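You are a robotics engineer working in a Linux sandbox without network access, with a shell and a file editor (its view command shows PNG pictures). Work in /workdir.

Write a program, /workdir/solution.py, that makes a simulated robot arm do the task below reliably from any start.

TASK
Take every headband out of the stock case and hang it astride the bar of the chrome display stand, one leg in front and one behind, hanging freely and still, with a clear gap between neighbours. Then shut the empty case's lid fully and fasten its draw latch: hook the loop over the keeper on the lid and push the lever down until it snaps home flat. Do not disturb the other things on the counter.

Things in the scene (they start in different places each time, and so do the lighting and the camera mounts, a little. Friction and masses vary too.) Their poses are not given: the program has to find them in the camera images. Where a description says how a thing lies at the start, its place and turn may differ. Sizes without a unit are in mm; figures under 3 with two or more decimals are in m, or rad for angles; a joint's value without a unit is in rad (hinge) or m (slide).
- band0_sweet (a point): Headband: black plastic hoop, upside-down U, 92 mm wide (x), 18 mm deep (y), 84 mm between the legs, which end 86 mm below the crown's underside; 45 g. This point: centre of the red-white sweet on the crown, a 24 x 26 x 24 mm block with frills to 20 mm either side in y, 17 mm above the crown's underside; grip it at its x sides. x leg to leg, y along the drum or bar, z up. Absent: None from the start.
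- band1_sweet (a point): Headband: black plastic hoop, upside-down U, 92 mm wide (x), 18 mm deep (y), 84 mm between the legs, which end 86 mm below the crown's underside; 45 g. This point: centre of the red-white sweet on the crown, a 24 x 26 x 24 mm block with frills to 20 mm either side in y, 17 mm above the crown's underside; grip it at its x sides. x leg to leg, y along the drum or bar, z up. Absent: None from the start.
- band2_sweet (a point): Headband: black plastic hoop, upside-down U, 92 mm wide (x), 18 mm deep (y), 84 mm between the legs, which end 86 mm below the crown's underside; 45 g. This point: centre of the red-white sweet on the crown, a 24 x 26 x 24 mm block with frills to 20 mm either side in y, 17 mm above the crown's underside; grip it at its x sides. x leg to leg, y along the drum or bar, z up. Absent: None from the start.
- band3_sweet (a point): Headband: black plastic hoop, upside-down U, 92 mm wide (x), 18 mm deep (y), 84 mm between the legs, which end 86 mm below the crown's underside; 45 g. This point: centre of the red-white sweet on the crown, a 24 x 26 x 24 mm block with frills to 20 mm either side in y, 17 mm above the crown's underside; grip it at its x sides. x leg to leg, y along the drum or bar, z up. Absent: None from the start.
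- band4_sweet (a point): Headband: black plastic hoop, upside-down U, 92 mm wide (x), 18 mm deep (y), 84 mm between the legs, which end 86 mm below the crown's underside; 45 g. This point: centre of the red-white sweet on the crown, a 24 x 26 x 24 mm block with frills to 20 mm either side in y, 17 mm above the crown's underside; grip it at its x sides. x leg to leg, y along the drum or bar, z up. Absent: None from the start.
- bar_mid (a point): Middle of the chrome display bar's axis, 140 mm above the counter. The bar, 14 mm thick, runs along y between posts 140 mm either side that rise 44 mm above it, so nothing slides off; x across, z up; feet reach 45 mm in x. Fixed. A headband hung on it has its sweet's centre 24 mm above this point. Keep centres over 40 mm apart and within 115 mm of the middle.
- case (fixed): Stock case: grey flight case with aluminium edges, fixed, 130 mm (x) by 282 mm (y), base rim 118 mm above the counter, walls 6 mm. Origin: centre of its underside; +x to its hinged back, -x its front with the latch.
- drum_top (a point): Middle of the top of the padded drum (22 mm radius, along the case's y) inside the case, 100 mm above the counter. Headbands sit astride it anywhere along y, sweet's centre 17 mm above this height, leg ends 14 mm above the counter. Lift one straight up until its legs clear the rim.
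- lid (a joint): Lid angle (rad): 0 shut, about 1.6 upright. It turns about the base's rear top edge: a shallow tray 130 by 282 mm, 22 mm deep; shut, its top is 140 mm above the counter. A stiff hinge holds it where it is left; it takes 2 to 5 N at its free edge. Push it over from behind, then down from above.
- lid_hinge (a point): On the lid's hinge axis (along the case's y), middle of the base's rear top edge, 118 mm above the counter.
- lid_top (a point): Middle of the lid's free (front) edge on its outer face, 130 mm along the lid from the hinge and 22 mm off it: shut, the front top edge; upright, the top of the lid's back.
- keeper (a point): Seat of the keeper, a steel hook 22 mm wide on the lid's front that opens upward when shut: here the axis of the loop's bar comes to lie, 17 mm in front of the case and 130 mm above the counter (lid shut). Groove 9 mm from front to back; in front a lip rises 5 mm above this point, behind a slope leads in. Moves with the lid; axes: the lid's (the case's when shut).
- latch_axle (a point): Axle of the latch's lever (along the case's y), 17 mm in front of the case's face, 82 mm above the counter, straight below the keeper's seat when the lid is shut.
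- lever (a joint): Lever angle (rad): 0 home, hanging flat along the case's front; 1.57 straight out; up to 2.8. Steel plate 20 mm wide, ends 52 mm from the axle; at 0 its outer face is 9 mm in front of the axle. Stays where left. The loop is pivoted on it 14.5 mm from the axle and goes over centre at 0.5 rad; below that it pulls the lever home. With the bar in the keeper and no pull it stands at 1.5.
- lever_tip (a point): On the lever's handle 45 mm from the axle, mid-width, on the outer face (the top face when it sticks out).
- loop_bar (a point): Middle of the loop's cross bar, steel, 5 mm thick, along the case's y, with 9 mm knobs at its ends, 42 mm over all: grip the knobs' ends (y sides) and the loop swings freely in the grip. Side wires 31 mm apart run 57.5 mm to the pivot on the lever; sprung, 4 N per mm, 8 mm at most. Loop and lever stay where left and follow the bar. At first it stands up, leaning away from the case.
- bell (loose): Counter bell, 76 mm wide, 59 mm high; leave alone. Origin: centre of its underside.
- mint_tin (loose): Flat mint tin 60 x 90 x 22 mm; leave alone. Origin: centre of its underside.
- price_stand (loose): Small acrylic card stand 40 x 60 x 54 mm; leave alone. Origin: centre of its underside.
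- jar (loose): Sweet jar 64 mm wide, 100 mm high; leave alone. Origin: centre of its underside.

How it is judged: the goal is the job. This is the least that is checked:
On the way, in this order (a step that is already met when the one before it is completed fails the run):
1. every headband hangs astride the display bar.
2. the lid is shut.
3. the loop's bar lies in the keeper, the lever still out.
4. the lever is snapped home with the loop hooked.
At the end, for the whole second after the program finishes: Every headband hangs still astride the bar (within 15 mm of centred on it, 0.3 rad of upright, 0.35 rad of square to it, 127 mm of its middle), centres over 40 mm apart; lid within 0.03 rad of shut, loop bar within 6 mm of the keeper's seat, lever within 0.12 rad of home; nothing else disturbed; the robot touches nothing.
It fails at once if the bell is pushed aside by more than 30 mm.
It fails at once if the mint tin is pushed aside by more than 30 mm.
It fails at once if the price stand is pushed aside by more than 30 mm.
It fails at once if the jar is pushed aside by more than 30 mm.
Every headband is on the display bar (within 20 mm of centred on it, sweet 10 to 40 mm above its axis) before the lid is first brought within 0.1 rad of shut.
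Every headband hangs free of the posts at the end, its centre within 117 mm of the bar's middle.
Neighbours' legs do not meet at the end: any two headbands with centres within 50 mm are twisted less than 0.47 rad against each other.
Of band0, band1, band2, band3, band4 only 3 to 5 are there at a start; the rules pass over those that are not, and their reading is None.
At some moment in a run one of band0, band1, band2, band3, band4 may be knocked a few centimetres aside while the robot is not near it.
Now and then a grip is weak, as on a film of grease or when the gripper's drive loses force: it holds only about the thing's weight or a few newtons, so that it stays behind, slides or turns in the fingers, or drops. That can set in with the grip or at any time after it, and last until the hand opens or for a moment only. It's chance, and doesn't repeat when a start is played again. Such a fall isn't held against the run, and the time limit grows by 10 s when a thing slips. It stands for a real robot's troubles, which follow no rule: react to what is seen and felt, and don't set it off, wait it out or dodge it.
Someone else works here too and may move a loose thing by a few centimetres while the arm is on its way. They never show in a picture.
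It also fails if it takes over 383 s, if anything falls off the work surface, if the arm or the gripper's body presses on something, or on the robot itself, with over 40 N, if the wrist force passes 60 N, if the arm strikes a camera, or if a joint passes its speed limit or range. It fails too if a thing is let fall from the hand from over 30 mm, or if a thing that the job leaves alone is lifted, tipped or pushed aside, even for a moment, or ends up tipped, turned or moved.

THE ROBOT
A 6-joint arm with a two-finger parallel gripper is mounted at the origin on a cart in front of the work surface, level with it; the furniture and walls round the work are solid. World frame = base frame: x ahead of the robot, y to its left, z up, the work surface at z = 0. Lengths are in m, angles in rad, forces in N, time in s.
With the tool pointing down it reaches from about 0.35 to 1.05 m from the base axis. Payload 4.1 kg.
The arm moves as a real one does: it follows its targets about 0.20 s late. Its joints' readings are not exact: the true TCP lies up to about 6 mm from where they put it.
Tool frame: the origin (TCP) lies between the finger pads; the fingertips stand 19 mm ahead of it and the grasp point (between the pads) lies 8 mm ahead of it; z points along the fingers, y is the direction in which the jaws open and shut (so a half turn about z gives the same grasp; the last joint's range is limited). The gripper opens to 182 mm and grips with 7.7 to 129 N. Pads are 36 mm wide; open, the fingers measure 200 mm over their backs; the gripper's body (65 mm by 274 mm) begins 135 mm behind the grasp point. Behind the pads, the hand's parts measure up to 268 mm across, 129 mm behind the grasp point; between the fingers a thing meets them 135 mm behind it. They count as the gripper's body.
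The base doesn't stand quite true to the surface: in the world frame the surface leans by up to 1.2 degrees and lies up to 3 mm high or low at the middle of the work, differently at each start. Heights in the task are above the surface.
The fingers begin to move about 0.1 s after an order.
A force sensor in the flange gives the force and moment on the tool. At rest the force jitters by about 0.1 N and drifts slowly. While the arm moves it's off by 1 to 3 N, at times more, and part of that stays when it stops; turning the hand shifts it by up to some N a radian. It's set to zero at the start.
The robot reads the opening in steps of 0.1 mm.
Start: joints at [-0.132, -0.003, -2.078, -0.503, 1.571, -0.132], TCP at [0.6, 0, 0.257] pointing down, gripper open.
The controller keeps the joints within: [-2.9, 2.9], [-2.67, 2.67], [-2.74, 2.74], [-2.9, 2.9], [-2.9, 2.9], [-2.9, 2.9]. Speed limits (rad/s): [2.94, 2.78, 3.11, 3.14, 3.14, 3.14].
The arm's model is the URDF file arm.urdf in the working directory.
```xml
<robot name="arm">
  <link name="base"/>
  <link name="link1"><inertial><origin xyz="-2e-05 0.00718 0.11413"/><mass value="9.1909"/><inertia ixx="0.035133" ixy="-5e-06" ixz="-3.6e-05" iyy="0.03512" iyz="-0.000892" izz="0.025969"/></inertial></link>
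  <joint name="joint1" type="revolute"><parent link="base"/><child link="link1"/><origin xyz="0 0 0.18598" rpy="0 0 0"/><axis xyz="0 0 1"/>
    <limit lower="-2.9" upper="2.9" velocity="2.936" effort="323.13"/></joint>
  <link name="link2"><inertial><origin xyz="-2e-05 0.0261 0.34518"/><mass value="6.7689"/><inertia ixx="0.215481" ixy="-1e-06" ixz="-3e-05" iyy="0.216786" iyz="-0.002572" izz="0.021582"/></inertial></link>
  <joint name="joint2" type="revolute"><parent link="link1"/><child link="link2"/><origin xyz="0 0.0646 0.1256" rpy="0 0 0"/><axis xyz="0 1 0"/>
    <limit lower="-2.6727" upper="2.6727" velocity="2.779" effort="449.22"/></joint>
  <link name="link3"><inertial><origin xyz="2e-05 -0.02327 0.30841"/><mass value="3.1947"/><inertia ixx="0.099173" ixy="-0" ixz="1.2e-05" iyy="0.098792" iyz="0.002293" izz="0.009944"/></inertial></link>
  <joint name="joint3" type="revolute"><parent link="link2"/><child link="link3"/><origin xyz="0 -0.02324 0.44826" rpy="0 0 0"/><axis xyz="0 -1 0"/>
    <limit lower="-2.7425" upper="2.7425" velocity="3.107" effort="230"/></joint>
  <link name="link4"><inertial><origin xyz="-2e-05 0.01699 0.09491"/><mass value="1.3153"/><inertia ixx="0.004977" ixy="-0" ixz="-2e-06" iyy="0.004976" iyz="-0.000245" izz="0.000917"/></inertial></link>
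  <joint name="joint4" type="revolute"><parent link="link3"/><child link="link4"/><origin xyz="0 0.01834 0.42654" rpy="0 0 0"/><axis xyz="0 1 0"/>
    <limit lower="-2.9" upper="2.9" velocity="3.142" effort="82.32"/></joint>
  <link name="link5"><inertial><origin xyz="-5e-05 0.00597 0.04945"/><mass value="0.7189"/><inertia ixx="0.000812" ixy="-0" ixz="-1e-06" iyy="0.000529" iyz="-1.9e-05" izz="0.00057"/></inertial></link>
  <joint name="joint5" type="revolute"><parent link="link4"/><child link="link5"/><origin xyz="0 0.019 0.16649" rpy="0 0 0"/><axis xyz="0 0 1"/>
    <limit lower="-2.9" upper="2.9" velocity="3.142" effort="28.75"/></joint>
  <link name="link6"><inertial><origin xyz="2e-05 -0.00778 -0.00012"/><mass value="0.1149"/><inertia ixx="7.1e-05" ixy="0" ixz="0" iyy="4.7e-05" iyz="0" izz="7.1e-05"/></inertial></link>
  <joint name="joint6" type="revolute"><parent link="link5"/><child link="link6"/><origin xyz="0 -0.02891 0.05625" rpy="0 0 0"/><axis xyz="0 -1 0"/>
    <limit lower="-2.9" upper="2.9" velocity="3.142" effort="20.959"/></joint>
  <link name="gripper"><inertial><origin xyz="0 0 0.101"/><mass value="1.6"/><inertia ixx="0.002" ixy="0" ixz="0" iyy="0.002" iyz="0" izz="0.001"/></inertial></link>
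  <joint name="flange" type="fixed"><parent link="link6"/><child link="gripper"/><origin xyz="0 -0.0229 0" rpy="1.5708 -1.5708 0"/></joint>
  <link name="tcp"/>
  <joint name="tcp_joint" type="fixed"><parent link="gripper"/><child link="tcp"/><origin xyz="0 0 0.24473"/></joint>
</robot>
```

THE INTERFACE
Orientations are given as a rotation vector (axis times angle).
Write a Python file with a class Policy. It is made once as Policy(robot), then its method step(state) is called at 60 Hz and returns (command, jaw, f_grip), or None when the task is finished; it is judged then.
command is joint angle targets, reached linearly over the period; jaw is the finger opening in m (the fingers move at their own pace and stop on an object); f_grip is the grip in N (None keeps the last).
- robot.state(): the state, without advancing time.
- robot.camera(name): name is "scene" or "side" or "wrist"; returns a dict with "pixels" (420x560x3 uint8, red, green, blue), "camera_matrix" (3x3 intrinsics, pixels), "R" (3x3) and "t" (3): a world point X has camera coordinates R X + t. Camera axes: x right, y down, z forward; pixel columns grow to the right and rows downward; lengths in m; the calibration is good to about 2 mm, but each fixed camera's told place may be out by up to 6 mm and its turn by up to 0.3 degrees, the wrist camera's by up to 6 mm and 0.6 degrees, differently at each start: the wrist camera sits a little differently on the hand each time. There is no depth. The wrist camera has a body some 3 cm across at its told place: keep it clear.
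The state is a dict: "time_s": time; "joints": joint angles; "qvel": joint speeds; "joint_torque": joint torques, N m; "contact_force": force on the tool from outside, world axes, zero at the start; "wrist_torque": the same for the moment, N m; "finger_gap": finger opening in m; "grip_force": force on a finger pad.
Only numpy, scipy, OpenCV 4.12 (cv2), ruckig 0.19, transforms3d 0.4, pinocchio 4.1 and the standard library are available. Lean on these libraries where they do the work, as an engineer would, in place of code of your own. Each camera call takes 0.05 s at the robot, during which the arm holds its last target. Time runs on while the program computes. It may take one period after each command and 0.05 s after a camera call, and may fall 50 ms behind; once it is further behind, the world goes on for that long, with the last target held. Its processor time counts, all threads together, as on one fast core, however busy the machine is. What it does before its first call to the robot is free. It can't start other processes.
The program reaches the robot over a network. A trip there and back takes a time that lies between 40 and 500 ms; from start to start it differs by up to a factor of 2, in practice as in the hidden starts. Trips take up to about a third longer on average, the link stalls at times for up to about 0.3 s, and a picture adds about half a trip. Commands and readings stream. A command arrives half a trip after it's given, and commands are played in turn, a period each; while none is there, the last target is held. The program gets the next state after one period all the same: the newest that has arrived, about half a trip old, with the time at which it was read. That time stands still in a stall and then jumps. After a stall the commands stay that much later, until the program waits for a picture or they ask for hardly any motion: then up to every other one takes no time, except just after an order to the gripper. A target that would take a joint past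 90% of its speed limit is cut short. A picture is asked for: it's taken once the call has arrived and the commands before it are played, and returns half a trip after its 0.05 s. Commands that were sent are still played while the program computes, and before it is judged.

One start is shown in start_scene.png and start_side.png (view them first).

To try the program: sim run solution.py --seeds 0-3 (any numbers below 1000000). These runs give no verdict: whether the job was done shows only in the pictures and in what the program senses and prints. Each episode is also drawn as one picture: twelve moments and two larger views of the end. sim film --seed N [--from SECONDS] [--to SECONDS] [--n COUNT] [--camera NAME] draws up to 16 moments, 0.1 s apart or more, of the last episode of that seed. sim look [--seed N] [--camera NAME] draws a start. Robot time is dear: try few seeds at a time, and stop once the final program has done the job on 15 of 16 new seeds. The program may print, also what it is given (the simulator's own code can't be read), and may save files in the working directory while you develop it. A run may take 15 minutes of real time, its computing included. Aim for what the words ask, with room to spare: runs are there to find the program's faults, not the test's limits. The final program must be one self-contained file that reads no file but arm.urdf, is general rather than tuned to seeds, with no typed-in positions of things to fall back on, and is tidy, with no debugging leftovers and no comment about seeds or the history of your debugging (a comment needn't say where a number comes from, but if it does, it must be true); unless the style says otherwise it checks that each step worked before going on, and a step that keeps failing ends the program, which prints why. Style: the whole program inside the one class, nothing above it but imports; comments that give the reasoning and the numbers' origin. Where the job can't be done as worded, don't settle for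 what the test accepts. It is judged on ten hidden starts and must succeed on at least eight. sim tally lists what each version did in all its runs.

```bash
cd /workdir; ls -la; sim --help; cat arm.urdf | head -5; nproc; python3 -V
```

View /workdir/start_scene.png

View /workdir/start_side.png

```text
total 688
drwxr-xr-x  3 agent agent   4096 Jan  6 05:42 .
drwxr-xr-x 23 root  root    4096 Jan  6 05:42 ..
-rw-r--r--  1 agent agent   3058 Jan  1  1970 arm.urdf
drwxr-xr-x  2 agent agent   4096 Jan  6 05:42 pics
-rw-r--r--  1 agent agent 313927 Jan  1  1970 start_scene.png
-rw-r--r--  1 agent agent 372476 Jan  1  1970 start_side.png
usage: sim [-h] {run,look,film,tally} ...

positional arguments:
  {run,look,film,tally}

options:
  -h, --help            show this help message and exit
<robot name="arm">
  <link name="base"/>
  <link name="link1"><inertial><origin xyz="-2e-05 0.00718 0.11413"/><mass value="9.1909"/><inertia ixx="0.035133" ixy="-5e-06" ixz="-3.6e-05" iyy="0.03512" iyz="-0.000892" izz="0.025969"/></inertial></link>
  <joint name="joint1" type="revolute"><parent link="base"/><child link="link1"/><origin xyz="0 0 0.18598" rpy="0 0 0"/><axis xyz="0 0 1"/>
    <limit lower="-2.9" upper="2.9" velocity="2.936" effort="323.13"/></joint>
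4
Python 3.13.15
```

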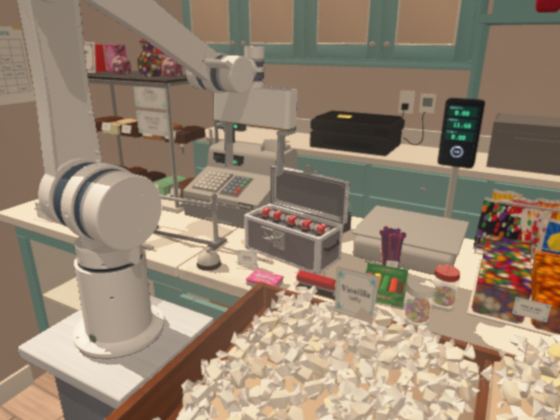

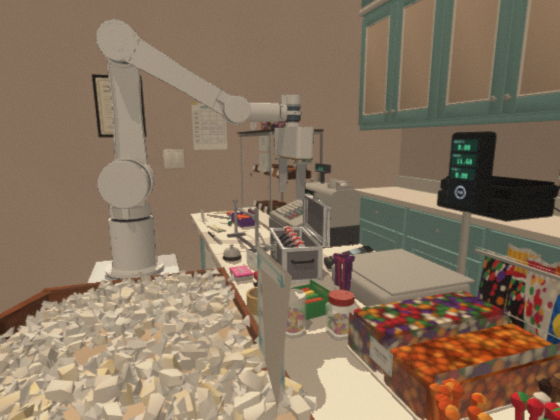

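```bash
cd /workdir; ls -la pics; for c in run look film tally; do sim $c --help; done; sim tally; sim look --seed 0 --camera wrist; sim look --seed 1
```

```text
total 8
drwxr-xr-x 2 agent agent 4096 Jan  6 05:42 .
drwxr-xr-x 3 agent agent 4096 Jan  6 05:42 ..
usage: sim run [-h] [--seeds SEEDS] [--film] program

positional arguments:
  program

options:
  -h, --help     show this help message and exit
  --seeds SEEDS
  --film
usage: sim look [-h] [--seed SEED] [--camera CAMERA]

options:
  -h, --help       show this help message and exit
  --seed SEED
  --camera CAMERA
usage: sim film [-h] [--seed SEED] [--from START] [--to STOP] [--n N]
                [--camera CAMERA]

options:
  -h, --help       show this help message and exit
  --seed SEED
  --from START
  --to STOP
  --n N
  --camera CAMERA
usage: sim tally [-h] [program]

positional arguments:
  program

options:
  -h, --help  show this help message and exit
no runs yet
picture: /workdir/pics/look_1.png
picture: /workdir/pics/look_2.png
```

View /workdir/pics/look_1.png

View /workdir/pics/look_2.png

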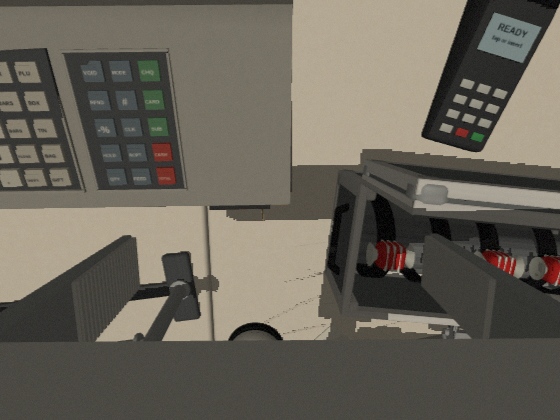

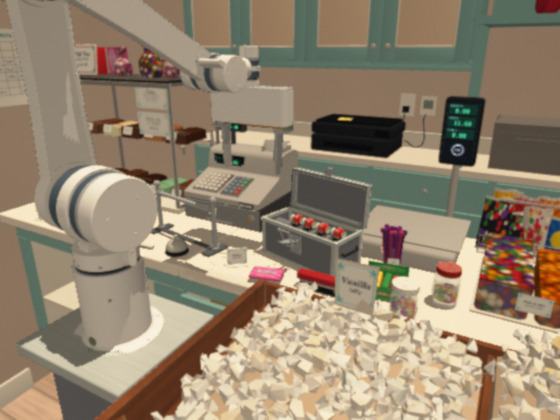

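```bash
cd /workdir; mkdir -p dev data; cat > dev/p0.py <<'E'
import numpy as np, pickle, time
import pinocchio as pin
class Policy:
    def __init__(s, robot):
        s.r=robot
        m=pin.buildModelFromUrdf('arm.urdf'); d=m.createData()
        st=robot.state(); print(st)
        pin.framesForwardKinematics(m,d,np.array(st['joints'])); T=d.oMf[m.getFrameId('tcp')].homogeneous
        np.set_printoptions(precision=4,suppress=True)
        print(T)
        for n in ['scene','side','wrist']:
            c=robot.camera(n); print(n,c['camera_matrix'],c['R'],-np.array(c['R']).T@c['t'], robot.state()['time_s'])
        C=np.eye(4);C[:3,:3]=c['R'];C[:3,3]=c['t']
        print(np.linalg.inv(C@T))
    def step(s,st): return None
E
sim run dev/p0.py --seeds 0-1; for s in 2 3 4 5 6 7; do sim look --seed $s; done; ls pics
```

```text
seed 0: ran (2.28 s)
  peaks (forces smoothed over 0.04 s; joint_speed as a share of its limit): {'wrist_N': 0.02, 'joint_speed': 0.0}
  printed:
    {'time_s': 0.0, 'joints': array([-0.13150237, -0.00295996, -2.07833692, -0.5031589 ,  1.57080558,
           -0.13152459]), 'qvel': array([ 1.39340521e-03, -7.81147085e-04, -2.72414989e-03, -9.82825598e-04,
           -2.17765520e-03, -9.67593245e-05]), 'joint_torque': array([-3.35581871e-01, -2.85355143e+01,  2.86044468e+01, -6.45279252e+00,
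           -2.73471345e-02,  3.44854903e-03]), 'contact_force': array([0., 0., 0.]), 'wrist_torque': array([-3.83993669e-05, -5.40291360e-04,  3.26827863e-04]), 'grip_force': 0.0, 'finger_gap': 0.182151}
    [[ 1.      0.     -0.0014  0.5996]
     [ 0.     -1.      0.0002  0.0001]
     [-0.0014 -0.0002 -1.      0.2568]
     [ 0.      0.      0.      1.    ]]
    scene [[433.7734   0.     275.7916]
     [  0.     433.7734 205.2856]
     [  0.       0.       1.    ]] [[ 0.4759 -0.8785 -0.0408]
     [-0.3133 -0.126  -0.9412]
     [ 0.8218  0.4608 -0.3352]] [-0.5794 -0.757   0.6004] 0.225
    side [[366.5389   0.     273.2   ]
     [  0.     366.5389 218.3301]
     [  0.       0.       1.    ]] [[ 0.9379 -0.3459 -0.0273]
     [-0.0883 -0.1617 -0.9829]
     [ 0.3356  0.9242 -0.1822]] [ 0.0451 -1.3706  0.4133] 0.55
    wrist [[395.9465   0.     275.756 ]
     [  0.     395.9465 217.5452]
     [  0.       0.       1.    ]] [[-0.0005 -1.     -0.0005]
     [-0.9755  0.0004  0.2199]
     [-0.2199  0.0006 -0.9755]] [0.6788 0.0026 0.4829] 0.8583
    [[-0.0005 -0.9758 -0.2185  0.0789]
     [ 1.     -0.0004 -0.0004 -0.0026]
     [ 0.0003 -0.2185  0.9758 -0.2262]
     [ 0.      0.      0.      1.    ]]
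seed 1: ran (2.31 s)
  peaks (forces smoothed over 0.04 s; joint_speed as a share of its limit): {'wrist_N': 0.03, 'joint_speed': 0.0}
  printed:
    {'time_s': 0.0, 'joints': array([-0.13149636, -0.00295333, -2.0783574 , -0.50317086,  1.57080166,
           -0.1314941 ]), 'qvel': array([-0.00048233,  0.00055454, -0.00230615, -0.00020115,  0.00283364,
            0.0022733 ]), 'joint_torque': array([-7.13293543e-02, -2.80125738e+01,  2.88176856e+01, -6.48203808e+00,
            1.40881218e-02,  7.79439708e-03]), 'contact_force': array([0., 0., 0.]), 'wrist_torque': array([0.00626228, 0.00417462, 0.0023597 ]), 'grip_force': 0.0, 'finger_gap': 0.182151}
    [[ 1.     -0.     -0.0014  0.5996]
     [-0.     -1.      0.0002  0.0001]
     [-0.0014 -0.0002 -1.      0.2568]
     [ 0.      0.      0.      1.    ]]
    scene [[433.7734   0.     275.7916]
     [  0.     433.7734 205.2856]
     [  0.       0.       1.    ]] [[ 0.4849 -0.8745 -0.0115]
     [-0.3143 -0.162  -0.9354]
     [ 0.8161  0.4572 -0.3534]] [-0.5533 -0.7312  0.6247] 0.2333
    side [[366.5389   0.     273.2   ]
     [  0.     366.5389 218.3301]
     [  0.       0.       1.    ]] [[ 0.9416 -0.3357 -0.0261]
     [-0.1018 -0.2097 -0.9725]
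     [ 0.321   0.9183 -0.2316]] [ 0.07   -1.3605  0.4555] 0.5083
    wrist [[395.9465   0.     275.756 ]
     [  0.     395.9465 217.5452]
     [  0.       0.       1.    ]] [[-0.0005 -1.     -0.0005]
     [-0.9755  0.0004  0.2199]
     [-0.2199  0.0006 -0.9755]] [0.6788 0.0026 0.4829] 0.9083
    [[-0.0005 -0.9758 -0.2185  0.0789]
     [ 1.     -0.0004 -0.0004 -0.0025]
     [ 0.0003 -0.2185  0.9758 -0.2263]
     [ 0.      0.      0.      1.    ]]
2 run
picture: /workdir/pics/look_3.png
picture: /workdir/pics/look_4.png
picture: /workdir/pics/look_5.png
picture: /workdir/pics/look_6.png
picture: /workdir/pics/look_7.png
picture: /workdir/pics/look_8.png
look_1.png
look_2.png
look_3.png
look_4.png
look_5.png
look_6.png
look_7.png
look_8.png
```

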